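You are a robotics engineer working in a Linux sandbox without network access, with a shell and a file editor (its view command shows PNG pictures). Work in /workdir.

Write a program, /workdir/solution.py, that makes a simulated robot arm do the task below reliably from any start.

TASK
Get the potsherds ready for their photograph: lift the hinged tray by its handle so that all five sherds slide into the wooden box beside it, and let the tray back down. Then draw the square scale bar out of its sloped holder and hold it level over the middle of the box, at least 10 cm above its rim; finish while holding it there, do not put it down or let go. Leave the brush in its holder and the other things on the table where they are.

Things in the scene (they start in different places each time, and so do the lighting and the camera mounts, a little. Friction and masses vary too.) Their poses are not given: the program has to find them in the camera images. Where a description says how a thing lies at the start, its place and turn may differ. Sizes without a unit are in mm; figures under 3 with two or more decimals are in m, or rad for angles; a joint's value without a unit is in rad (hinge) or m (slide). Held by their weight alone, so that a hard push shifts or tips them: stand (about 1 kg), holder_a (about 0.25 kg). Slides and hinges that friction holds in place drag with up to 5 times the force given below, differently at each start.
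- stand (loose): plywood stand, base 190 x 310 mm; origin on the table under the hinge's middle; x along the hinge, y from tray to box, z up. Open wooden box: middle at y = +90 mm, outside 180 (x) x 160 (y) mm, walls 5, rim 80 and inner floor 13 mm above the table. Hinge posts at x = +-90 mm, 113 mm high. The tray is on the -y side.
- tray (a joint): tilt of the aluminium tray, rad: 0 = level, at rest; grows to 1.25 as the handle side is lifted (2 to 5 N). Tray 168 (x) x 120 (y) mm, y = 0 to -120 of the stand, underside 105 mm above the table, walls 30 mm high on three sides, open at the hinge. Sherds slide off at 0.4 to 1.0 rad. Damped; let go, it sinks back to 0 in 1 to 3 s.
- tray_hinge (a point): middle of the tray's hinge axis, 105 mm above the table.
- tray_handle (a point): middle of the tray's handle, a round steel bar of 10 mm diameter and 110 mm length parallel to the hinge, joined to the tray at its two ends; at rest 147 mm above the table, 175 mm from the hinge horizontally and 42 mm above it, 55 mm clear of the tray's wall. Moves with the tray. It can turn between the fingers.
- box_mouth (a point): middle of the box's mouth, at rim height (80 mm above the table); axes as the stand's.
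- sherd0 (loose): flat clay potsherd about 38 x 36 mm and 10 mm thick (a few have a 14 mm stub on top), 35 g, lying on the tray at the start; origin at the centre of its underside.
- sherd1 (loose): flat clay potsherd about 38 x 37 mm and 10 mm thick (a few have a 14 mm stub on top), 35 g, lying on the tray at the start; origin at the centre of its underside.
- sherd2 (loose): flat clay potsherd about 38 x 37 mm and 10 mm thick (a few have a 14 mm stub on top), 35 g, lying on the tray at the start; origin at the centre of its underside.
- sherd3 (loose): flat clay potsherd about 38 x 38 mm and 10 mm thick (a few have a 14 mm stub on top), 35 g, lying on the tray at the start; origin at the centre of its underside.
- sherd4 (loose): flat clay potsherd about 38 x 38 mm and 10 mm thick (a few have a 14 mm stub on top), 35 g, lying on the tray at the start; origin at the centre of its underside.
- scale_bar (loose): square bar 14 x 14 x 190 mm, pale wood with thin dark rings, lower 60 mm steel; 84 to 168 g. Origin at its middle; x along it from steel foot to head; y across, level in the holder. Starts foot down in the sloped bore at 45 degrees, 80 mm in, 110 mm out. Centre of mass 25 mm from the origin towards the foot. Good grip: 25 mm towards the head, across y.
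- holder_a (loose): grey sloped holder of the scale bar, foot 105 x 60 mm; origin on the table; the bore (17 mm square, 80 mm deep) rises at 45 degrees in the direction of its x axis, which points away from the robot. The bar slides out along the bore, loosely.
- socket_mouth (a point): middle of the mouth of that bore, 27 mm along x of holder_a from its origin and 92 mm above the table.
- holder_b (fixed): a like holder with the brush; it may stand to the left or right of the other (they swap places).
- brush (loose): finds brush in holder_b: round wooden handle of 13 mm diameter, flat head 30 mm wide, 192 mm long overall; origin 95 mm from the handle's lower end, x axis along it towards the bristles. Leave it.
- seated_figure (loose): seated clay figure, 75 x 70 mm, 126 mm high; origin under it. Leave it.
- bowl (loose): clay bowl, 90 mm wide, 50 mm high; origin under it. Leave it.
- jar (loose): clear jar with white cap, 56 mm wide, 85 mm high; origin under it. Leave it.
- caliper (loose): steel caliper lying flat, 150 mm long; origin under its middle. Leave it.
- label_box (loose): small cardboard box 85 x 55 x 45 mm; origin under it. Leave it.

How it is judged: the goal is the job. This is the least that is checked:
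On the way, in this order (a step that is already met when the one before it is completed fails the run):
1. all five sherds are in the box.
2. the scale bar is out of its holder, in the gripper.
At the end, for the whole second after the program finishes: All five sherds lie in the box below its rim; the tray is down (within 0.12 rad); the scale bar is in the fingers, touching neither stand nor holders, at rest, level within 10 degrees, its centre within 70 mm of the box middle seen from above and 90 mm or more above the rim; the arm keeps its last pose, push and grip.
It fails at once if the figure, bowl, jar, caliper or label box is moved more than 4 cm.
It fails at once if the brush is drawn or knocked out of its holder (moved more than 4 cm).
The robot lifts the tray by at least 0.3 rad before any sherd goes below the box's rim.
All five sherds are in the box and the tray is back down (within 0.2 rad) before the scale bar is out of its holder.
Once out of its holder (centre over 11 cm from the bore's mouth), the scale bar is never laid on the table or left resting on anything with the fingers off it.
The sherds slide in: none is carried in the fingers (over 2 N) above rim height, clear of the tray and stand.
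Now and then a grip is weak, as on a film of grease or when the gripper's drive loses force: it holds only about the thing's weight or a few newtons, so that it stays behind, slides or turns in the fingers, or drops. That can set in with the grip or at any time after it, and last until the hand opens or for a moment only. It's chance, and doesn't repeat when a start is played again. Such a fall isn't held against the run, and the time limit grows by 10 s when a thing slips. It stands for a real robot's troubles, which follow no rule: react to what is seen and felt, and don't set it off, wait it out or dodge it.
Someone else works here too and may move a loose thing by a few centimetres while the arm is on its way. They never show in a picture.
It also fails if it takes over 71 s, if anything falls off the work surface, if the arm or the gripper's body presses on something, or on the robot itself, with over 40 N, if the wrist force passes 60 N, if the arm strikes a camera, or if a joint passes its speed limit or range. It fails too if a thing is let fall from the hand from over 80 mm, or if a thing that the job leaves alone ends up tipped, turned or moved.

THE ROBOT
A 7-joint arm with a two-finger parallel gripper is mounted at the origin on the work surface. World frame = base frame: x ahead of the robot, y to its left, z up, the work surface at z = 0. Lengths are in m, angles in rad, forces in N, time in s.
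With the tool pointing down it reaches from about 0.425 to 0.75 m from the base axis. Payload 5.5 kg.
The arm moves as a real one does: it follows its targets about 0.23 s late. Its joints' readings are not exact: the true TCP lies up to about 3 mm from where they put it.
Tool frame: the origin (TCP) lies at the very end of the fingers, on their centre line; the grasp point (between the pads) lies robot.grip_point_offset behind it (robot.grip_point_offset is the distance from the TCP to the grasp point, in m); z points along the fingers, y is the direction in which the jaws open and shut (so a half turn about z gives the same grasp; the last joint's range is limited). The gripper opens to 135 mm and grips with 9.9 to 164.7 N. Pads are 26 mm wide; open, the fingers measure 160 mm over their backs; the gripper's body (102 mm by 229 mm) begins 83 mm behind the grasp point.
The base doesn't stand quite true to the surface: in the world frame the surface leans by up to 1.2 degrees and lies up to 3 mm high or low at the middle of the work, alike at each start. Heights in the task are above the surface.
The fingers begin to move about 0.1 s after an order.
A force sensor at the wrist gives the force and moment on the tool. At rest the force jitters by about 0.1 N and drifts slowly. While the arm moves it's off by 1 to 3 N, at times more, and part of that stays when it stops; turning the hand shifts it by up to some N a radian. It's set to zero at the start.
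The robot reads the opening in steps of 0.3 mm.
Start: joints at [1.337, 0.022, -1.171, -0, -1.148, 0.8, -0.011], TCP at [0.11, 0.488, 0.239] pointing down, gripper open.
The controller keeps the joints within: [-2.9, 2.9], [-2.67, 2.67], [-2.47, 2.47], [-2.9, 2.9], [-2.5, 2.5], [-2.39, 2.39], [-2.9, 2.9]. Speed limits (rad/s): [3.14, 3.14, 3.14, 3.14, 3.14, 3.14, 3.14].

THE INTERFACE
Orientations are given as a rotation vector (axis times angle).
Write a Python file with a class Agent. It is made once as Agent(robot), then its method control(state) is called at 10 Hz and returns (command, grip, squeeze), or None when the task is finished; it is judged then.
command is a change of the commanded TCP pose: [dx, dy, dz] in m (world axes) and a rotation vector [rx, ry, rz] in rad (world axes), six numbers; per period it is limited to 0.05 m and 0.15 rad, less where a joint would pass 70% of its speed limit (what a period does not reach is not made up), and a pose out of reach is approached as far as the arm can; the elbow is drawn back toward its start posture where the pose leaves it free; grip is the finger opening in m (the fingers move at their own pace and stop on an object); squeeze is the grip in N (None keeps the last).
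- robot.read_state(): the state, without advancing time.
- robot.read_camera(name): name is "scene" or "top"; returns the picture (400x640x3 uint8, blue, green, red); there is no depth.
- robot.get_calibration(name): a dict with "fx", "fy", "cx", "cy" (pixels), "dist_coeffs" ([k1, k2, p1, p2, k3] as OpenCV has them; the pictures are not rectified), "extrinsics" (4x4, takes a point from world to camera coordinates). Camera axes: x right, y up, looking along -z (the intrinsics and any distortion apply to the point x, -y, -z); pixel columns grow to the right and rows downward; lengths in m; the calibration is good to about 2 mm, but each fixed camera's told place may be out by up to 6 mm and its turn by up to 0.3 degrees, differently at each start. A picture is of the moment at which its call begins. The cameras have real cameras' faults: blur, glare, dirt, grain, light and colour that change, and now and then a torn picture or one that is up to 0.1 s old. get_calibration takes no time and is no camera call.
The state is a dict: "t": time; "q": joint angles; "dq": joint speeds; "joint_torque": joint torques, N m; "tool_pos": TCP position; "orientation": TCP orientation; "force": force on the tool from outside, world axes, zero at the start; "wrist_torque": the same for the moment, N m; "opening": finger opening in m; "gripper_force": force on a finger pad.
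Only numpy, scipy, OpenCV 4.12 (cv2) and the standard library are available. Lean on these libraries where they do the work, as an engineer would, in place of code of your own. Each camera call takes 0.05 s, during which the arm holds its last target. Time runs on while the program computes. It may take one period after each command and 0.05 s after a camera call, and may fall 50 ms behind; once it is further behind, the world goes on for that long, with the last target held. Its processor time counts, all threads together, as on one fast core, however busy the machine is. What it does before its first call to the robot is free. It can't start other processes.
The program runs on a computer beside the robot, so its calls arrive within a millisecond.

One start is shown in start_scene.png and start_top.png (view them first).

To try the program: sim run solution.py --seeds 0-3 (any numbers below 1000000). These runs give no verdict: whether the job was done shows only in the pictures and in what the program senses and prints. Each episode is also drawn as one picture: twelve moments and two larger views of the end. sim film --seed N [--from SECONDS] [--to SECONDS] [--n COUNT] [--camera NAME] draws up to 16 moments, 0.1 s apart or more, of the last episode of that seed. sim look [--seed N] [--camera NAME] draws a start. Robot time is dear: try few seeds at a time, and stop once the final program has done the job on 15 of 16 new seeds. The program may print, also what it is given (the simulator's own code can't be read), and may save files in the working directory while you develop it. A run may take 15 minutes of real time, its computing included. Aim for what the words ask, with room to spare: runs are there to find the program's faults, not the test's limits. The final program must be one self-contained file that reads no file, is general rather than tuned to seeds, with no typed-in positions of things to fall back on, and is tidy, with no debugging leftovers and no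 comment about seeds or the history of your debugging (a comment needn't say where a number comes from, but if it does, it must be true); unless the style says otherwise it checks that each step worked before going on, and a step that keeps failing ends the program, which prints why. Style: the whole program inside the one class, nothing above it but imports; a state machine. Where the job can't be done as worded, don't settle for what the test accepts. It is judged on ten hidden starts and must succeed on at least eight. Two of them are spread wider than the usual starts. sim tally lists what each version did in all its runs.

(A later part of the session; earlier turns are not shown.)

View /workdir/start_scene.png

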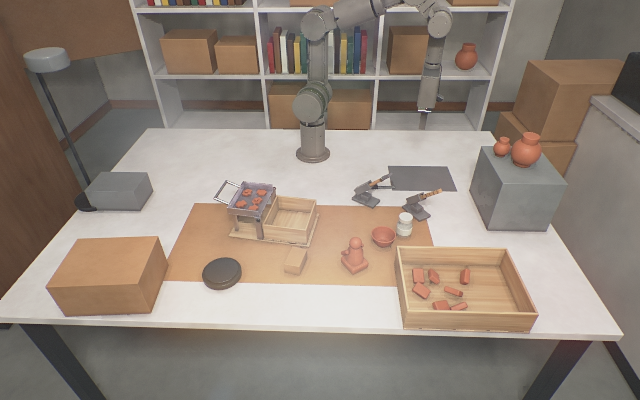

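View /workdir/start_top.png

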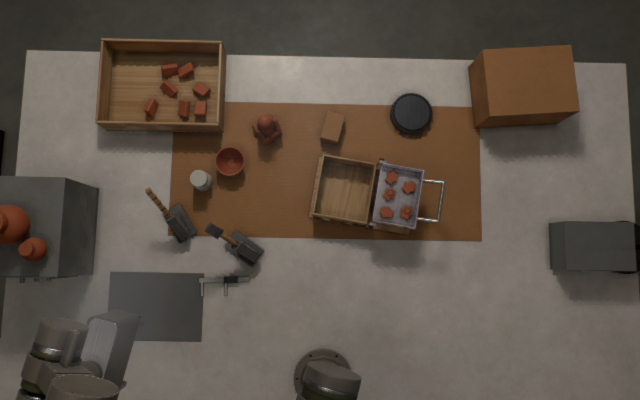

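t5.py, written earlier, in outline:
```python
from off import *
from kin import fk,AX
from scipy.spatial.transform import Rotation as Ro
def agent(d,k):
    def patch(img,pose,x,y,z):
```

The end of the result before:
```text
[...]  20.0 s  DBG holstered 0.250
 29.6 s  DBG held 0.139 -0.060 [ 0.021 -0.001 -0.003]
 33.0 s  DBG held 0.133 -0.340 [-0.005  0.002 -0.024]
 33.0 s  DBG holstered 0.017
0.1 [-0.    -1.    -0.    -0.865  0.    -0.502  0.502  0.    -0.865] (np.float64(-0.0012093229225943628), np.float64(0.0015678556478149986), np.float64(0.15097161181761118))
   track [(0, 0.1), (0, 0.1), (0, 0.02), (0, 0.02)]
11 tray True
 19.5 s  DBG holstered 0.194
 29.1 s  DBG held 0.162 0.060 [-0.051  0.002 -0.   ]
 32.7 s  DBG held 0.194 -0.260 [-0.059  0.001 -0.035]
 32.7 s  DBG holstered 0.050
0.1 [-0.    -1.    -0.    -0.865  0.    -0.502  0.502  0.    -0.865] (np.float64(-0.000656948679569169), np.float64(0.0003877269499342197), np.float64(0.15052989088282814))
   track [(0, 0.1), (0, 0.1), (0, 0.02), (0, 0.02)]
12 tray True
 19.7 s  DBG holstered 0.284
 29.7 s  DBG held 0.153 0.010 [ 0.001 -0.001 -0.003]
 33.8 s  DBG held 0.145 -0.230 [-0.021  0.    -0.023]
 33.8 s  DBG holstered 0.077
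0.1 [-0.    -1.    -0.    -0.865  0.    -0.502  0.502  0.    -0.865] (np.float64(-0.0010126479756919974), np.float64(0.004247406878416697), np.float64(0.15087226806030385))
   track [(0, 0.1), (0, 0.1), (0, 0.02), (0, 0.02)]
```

```bash
cd /workdir; cat > t7.py <<'E'
from t5 import *
rows=[]
for s in(0,1,5,8,10,11):
    d=pickle.load(open(f'logs/s{s}.pkl','rb')); K=d['K']
    k=[k for k in K if k['stage']=='show_bar'][0]; a=agent(d,k)
    tool,pos=a.bar_grasp(); b=a.holstered_bar(); hb=(a.turn('y',np.arctan2(-(tool.T@b[0])[2,0],(tool.T@b[0])[0,0])),tool.T@(b[1]-pos))
    tool,pos=a.tool_frame(); m=a.placed(a.models['bar'],tool@hb[0],pos+tool@hb[1]); hand=a.placed(a.models['shut_hand'],tool,pos)
    row=[]
    for c in a.CAMERAS:
        u=a.project(c,pos+tool@hb[1]); x0,y0=int(u[0]-45),int(u[1]-22); im=crop(k[c],x0,y0,90,44,7)
        keep=~a.hidden(m['points'],a.eye[c],m['blocks']+hand['blocks'])
        for p in a.project(c,m['points'][keep]): cv2.circle(im,tuple(((p-[x0,y0]+.5)*7).astype(int).tolist()),1,(0,255,0),-1)
        row.append(im)
    e=a.edges['scene'][y0:y0+44,x0:x0+90,0]; row.append(cv2.cvtColor(cv2.resize(np.clip(128+200*e,0,255).astype(np.uint8),None,fx=7,fy=7),8))
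    rows.append(np.hstack(row))
cv2.imwrite('pics/o.png',np.vstack(rows))
E
python3 t7.py
```

View /workdir/pics/o.png

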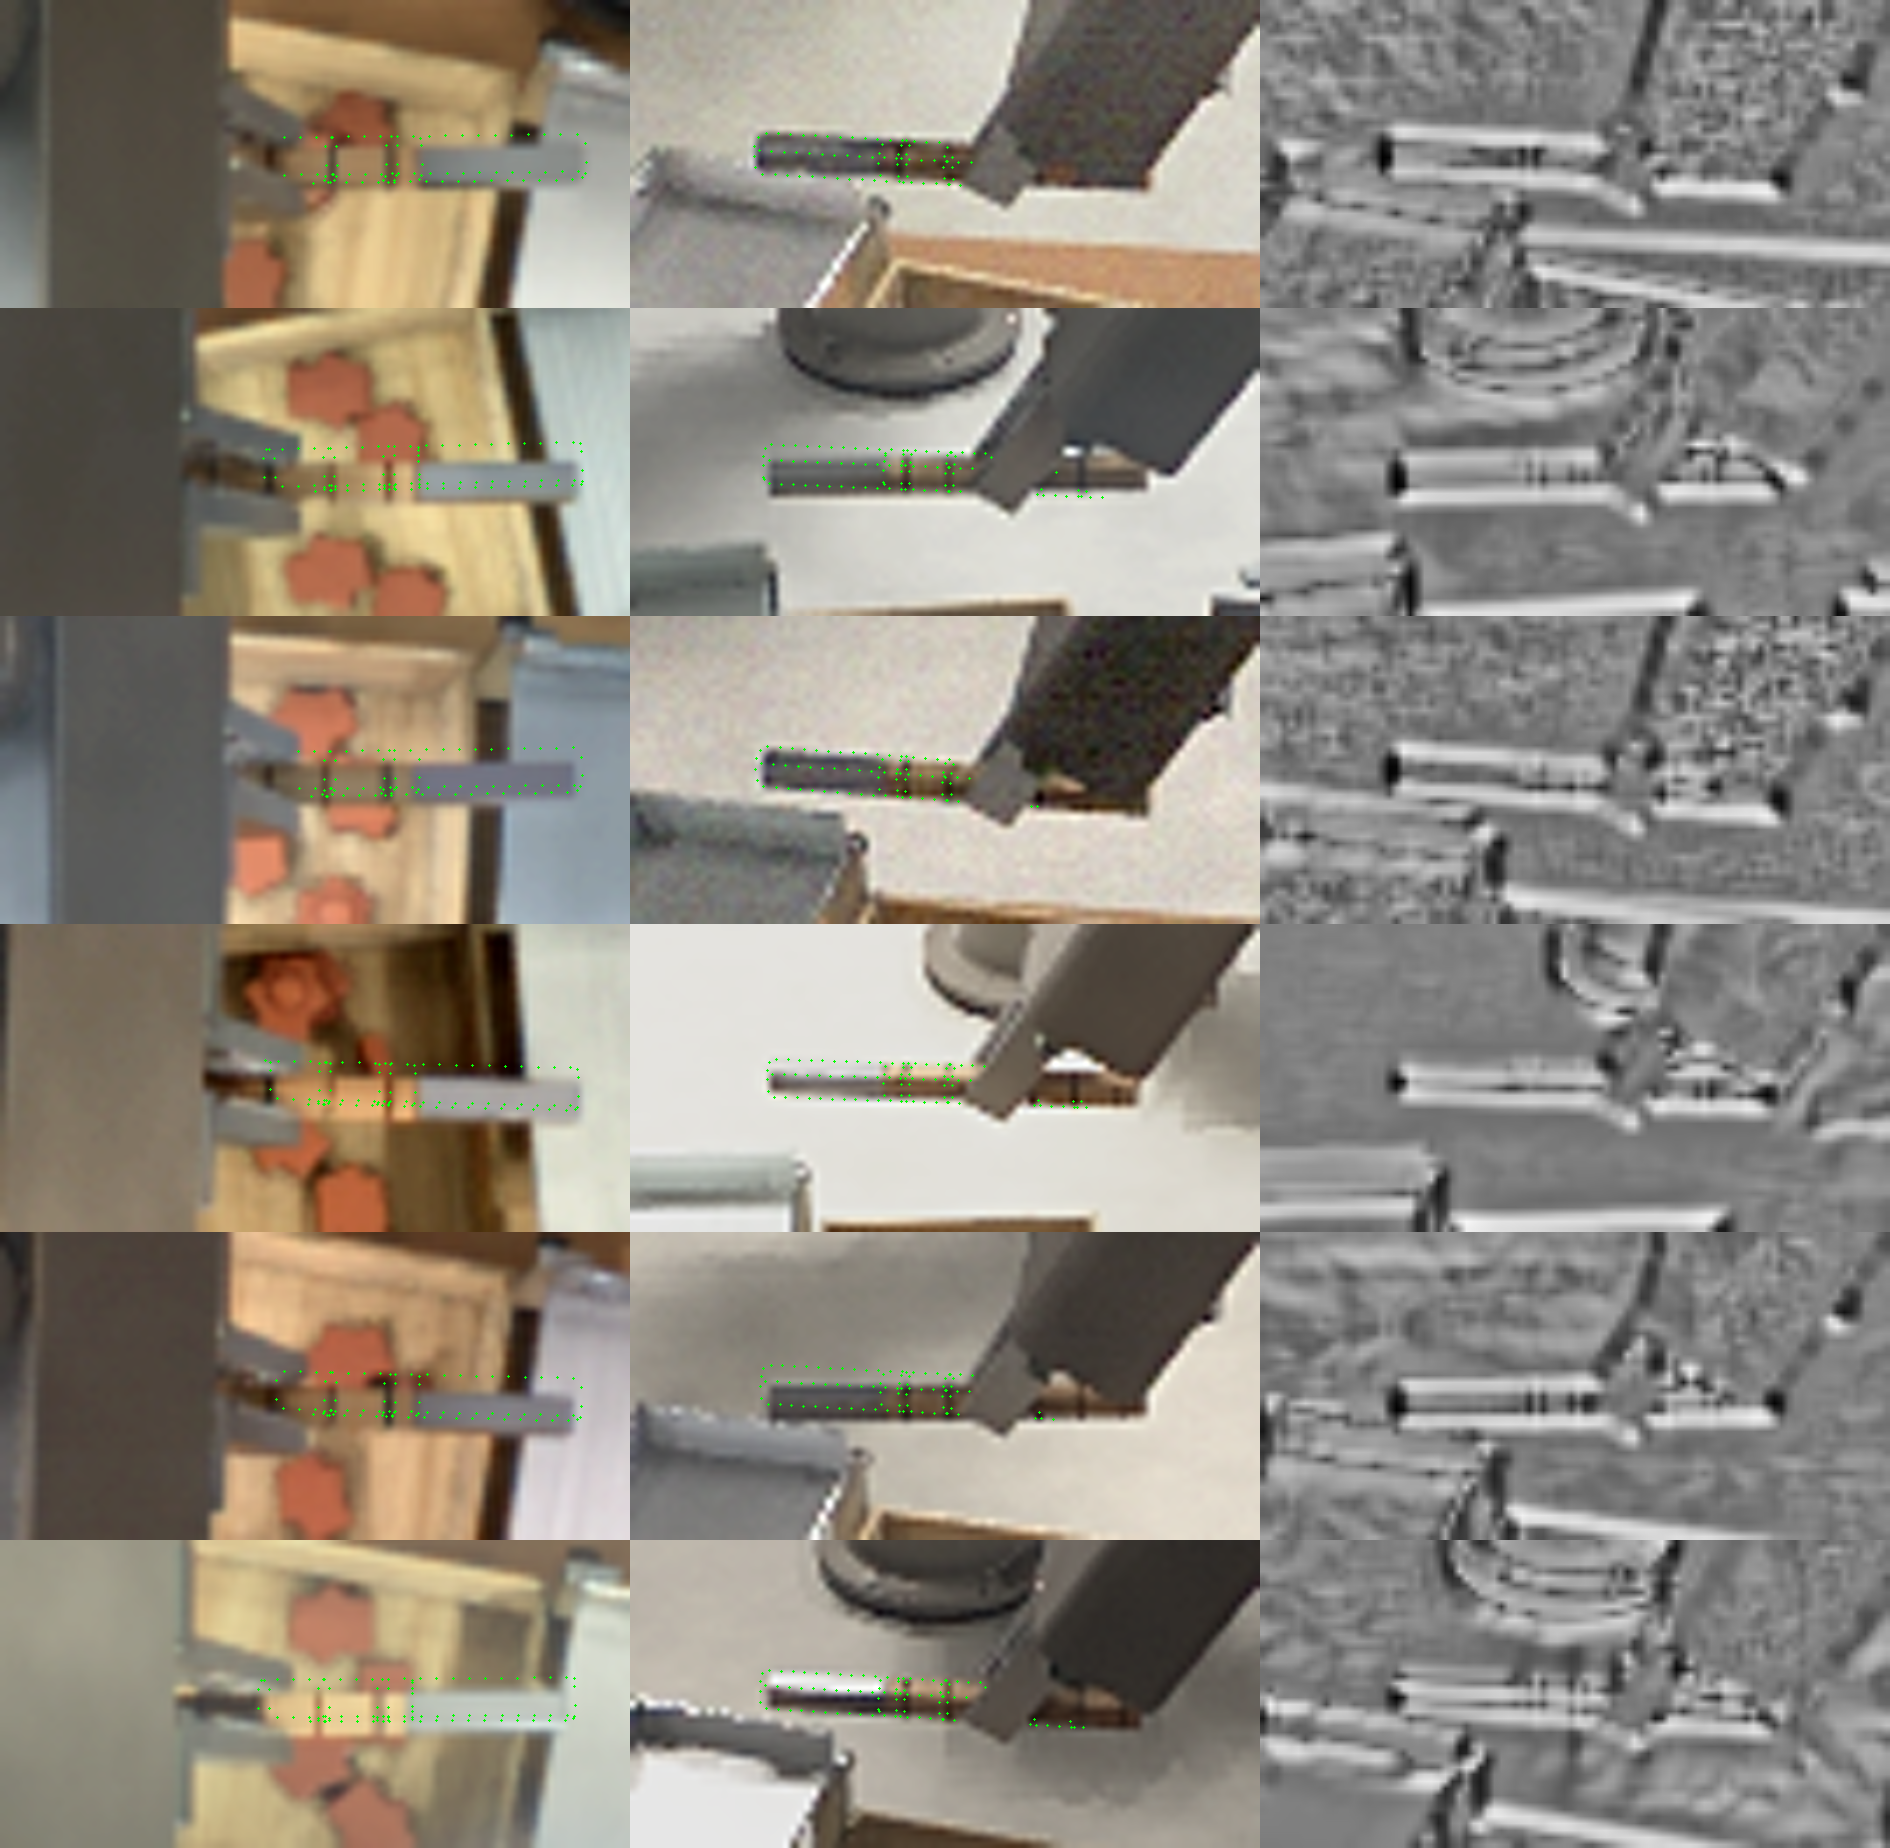

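```bash
cd /workdir; cat > t8.py <<'E'
from t5 import *
out=[]
for s in range(13):
    d=pickle.load(open(f'logs/s{s}.pkl','rb')); K=d['K']
    k=[k for k in K if k['stage']=='show_bar'][0]; a=agent(d,k)
    a.models['b']=a.outline([a.block((-95,-7,-7),(-35,7,7)),a.block((-35,-7,-7),(95,7,7))],0.006)
    tool,pos=a.bar_grasp(); b=a.holstered_bar(); hb=(a.turn('y',np.arctan2(-(tool.T@b[0])[2,0],(tool.T@b[0])[0,0])),tool.T@(b[1]-pos))
    tool,pos=a.tool_frame(); hand=a.placed(a.models['shut_hand'],tool,pos)['blocks']; R,o=tool@hb[0],pos+tool@hb[1]
    g=np.arange(-0.012,0.0121,0.001)
    sc,(r,p)=a.best_frame({'top':a.edges['top']},'b',[(R,o)],a.grid(g,g,[0]),hand)
    raw=Agent(Fake({'top_cal':d['cal']['top'],'scene_cal':d['cal']['scene'],'st':k['st']}))
    sh=(a.project('top',o)-raw.project('top',o))[1]*-2.6
    sc2,(r,p2)=a.best_frame({'scene':a.edges['scene']},'b',[(R@a.turn('y',t),o) for t in np.arange(-.1,.1,.01)],a.grid(g,[0],g),hand)
    out.append(np.r_[sc,(p-o)*1000,sh,(p-o)[0]*1000+sh,sc2,(p2-o)*1000,r[2,0]*57.3, (pos-d['L'][-1]['cp'])*1000])
np.set_printoptions(precision=2); print(np.array(out)); print(np.mean(out,0),np.std(out,0),sep='\n')
E
python3 t8.py
```

```text
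[[ 0.11 -4.01  1.99 -0.01  6.56  2.55  0.11 -0.01  0.98  2.01  0.58  0.09 -0.23  0.61]
 [ 0.12 -6.01  8.99  0.01 -0.18 -6.2   0.13 -0.    1.09 -0.91  5.14 -0.35  0.64  0.29]
 [ 0.15 -1.    1.   -0.    7.4   6.41  0.13  0.    7.   -0.22 -1.79 -0.52  0.2   0.56]
 [ 0.14 -1.02  8.    0.01  1.26  0.25  0.12 -0.    2.    0.02  0.62  0.6   0.16  0.74]
 [ 0.12 -2.   -4.    0.   -5.05 -7.05  0.12  0.   -4.    1.   -0.04 -0.19  0.75  0.41]
 [ 0.13 -5.    3.   -0.01  1.37 -3.63  0.12  0.    4.97 -1.15 -1.78 -1.01 -2.5   0.98]
 [ 0.16 -2.99 12.   -0.01 -1.44 -4.43  0.13 -0.   -0.93 -1.07  3.95 -0.09 -0.91  0.64]
 [ 0.14 -0.98 12.   -0.01  0.37 -0.62  0.12  0.    1.04 -0.96  2.26 -0.15 -0.92  0.55]
 [ 0.15 -6.   -1.01  0.    4.6  -1.39  0.14  0.    0.    0.   -0.6  -0.24  0.76  0.65]
 [ 0.14 -4.    2.99  0.01  9.19  5.18  0.13 -0.01  2.03 -2.98  0.59 -0.71  1.57  1.03]
 [ 0.12 -6.    2.   -0.    3.21 -2.79  0.12  0.    1.39 -4.91  4.51 -0.66 -1.44  0.95]
 [ 0.17 -6.    9.   -0.01 -2.75 -8.75  0.13  0.    3.   -0.   -0.04 -0.26 -0.28  0.52]
 [ 0.13 -4.99  8.01 -0.01  3.26 -1.73  0.12  0.    2.09 -2.94  1.66 -0.15 -4.25  0.85]]
[ 0.14 -3.85  4.92 -0.    2.14 -1.71  0.12 -0.    1.59 -0.93  1.16 -0.28 -0.5   0.68]
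[0.02 1.96 4.86 0.01 3.96 4.36 0.01 0.   2.55 1.75 2.16 0.38 1.5  0.22]
```

```bash
cd /workdir; cat > t8.py <<'E'
from t5 import *
def field(p,c,k,lg,dog):
    log=cv2.GaussianBlur(np.log(p+lg)*(lg+100)/112,(0,0),0.6)
    gx, gy = cv2.Scharr(log, -1, 1, 0, scale=1 / 32), cv2.Scharr(log, -1, 0, 1, scale=1 / 32)
    xx, yy, xy = (cv2.transform(a, np.ones((1, 3))) for a in (gx * gx, gy * gy, gx * gy))
    size = np.sqrt(xx + yy) + 1e-6
    weight = 1 / (size * (k*size + c + 1.5 * cv2.GaussianBlur(size, (0, 0), 3)))
    f = cv2.merge([(yy - xx) * weight, -2 * xy * weight]); return f-dog*cv2.GaussianBlur(f,(0,0),3)
A=[]
for s in range(13):
    d=pickle.load(open(f'logs/s{s}.pkl','rb')); K=d['K']
    k=[k for k in K if k['stage']=='show_bar'][0]; A.append(agent(d,k))
np.set_printoptions(precision=1)
for par in((0.05,1,12,.7),(0.05,1,60,.7),(0.05,0,12,.7),(0.05,0,60,.7),(0.05,0,200,0.7)):
 for body in(((-51,-115,-230),(51,115,-94)),((-35,-105,-230),(35,105,-100))):
  for w in (7,6.3):
   out=[]
   for a in A:
    a.models['b']=a.outline([a.block((-95,-w,-w),(95,w,w))],0.005)
    tool,pos=a.bar_grasp(); b=a.holstered_bar(); hb=(a.turn('y',np.arctan2(-(tool.T@b[0])[2,0],(tool.T@b[0])[0,0])),tool.T@(b[1]-pos))
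    m=dict(a.models['shut_hand']); m['blocks']=[a.block(*body)]+m['blocks'][1:]
    tool,pos=a.tool_frame(); hand=a.placed(m,tool,pos)['blocks']; R,o=tool@hb[0],pos+tool@hb[1]
    g=np.arange(-0.012,0.0121,0.001)
    sc2,(r,p2)=a.best_frame({'scene':field(a.pictures['scene'],*par)},'b',[(R@a.turn('y',t),o) for t in np.arange(-.15,.15,.01)],a.grid(g[::2],[0],g),hand)
    out.append([sc2,r[2,0]*57.3])
   out=np.array(out); print(par,body[0],w,round(out[:,0].mean(),2),out[:,1],out[:,1].std().round(1))
E
python3 t8.py
```

```text
(0.05, 1, 12, 0.7) (-51, -115, -230) 7 0.14 [ 0.6  4.  -0.1  0.  -0.  -0.6  3.9  4.  -0.6  0.6  3.4 -0.  -0.1] 1.8
(0.05, 1, 12, 0.7) (-51, -115, -230) 6.3 0.13 [ 0.6  3.4 -1.2 -0.5 -1.2 -1.8  3.4  3.4 -0.6  0.   3.4 -0.6 -0.6] 1.9
(0.05, 1, 12, 0.7) (-35, -105, -230) 7 0.16 [ 0.   3.4  1.1  0.  -0.  -1.2  3.9  4.  -0.   0.   4.5 -0.6 -0.6] 2.0
(0.05, 1, 12, 0.7) (-35, -105, -230) 6.3 0.15 [-0.6  3.4 -0.6 -0.5 -0.  -1.2  3.4  3.4 -1.2  0.   3.4 -0.6 -2.3] 2.0
(0.05, 1, 60, 0.7) (-51, -115, -230) 7 0.14 [ 0.6  4.  -0.1  0.  -0.  -0.6  3.9  4.  -0.6  0.6  3.4 -0.  -0.1] 1.8
(0.05, 1, 60, 0.7) (-51, -115, -230) 6.3 0.13 [ 0.6  3.4 -1.2 -0.5 -1.2 -1.8  3.4  3.4 -0.6  0.   3.4 -0.6 -0.6] 1.9
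(0.05, 1, 60, 0.7) (-35, -105, -230) 7 0.16 [ 0.   3.4 -0.6  0.  -0.  -1.2  3.9  4.  -0.   0.   4.5 -0.6 -0.6] 2.0
(0.05, 1, 60, 0.7) (-35, -105, -230) 6.3 0.15 [-0.6  3.4 -1.8 -0.5 -0.  -1.2  3.4  3.4 -0.6  0.   3.4 -0.6 -2.3] 2.1
(0.05, 0, 12, 0.7) (-51, -115, -230) 7 0.31 [ 0.6  3.4  0.5 -0.5 -0.  -0.1  3.9  4.  -0.6  0.6  4.5  0.5 -0.1] 1.8
(0.05, 0, 12, 0.7) (-51, -115, -230) 6.3 0.31 [ 0.   3.4 -0.1 -0.5 -1.2 -0.1  3.4  2.3 -1.2  0.   3.4 -0.6 -1.2] 1.8
(0.05, 0, 12, 0.7) (-35, -105, -230) 7 0.36 [-0.6  3.4  1.1  0.  -0.  -1.2  3.9  4.  -0.6  0.   4.5 -0.  -0.6] 2.0
(0.05, 0, 12, 0.7) (-35, -105, -230) 6.3 0.36 [-0.6  3.4 -0.1 -0.5 -0.  -1.2  3.4  3.4 -1.2  0.   3.4 -0.6 -1.2] 1.9
(0.05, 0, 60, 0.7) (-51, -115, -230) 7 0.32 [ 0.6  3.4 -0.1 -0.5 -0.  -0.1  3.9  4.  -0.6  0.6  4.5  0.5 -0.1] 1.9
(0.05, 0, 60, 0.7) (-51, -115, -230) 6.3 0.31 [ 0.6  3.4 -0.1 -0.5 -1.2 -1.8  3.4  2.3 -1.2  0.   3.4 -0.6 -1.2] 1.9
(0.05, 0, 60, 0.7) (-35, -105, -230) 7 0.37 [-0.6  3.4  1.1 -0.5 -0.  -1.2  3.9  4.  -0.   0.   4.5 -0.  -0.6] 2.0
(0.05, 0, 60, 0.7) (-35, -105, -230) 6.3 0.36 [-0.6  3.4 -0.1 -0.5 -0.  -1.2  3.4  3.4 -0.6  0.   3.4 -0.6 -1.2] 1.8
(0.05, 0, 200, 0.7) (-51, -115, -230) 7 0.32 [ 0.6  3.4 -0.1 -0.5 -0.  -0.1  3.9  4.  -0.6  0.6  3.9  0.5 -0.1] 1.8
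(0.05, 0, 200, 0.7) (-51, -115, -230) 6.3 0.31 [ 0.6  3.4 -0.1 -0.5 -1.2 -1.8  3.4  3.4 -1.2  0.   3.4 -0.6 -1.8] 2.0
(0.05, 0, 200, 0.7) (-35, -105, -230) 7 0.37 [ 0.   3.4  1.1 -0.5 -0.  -1.2  3.9  4.  -0.   0.   4.5 -0.  -0.6] 2.0
(0.05, 0, 200, 0.7) (-35, -105, -230) 6.3 0.37 [-0.6  3.4 -0.1 -0.5 -0.6 -1.2  3.4  3.4 -0.6  0.   3.4 -0.6 -1.2] 1.9
```

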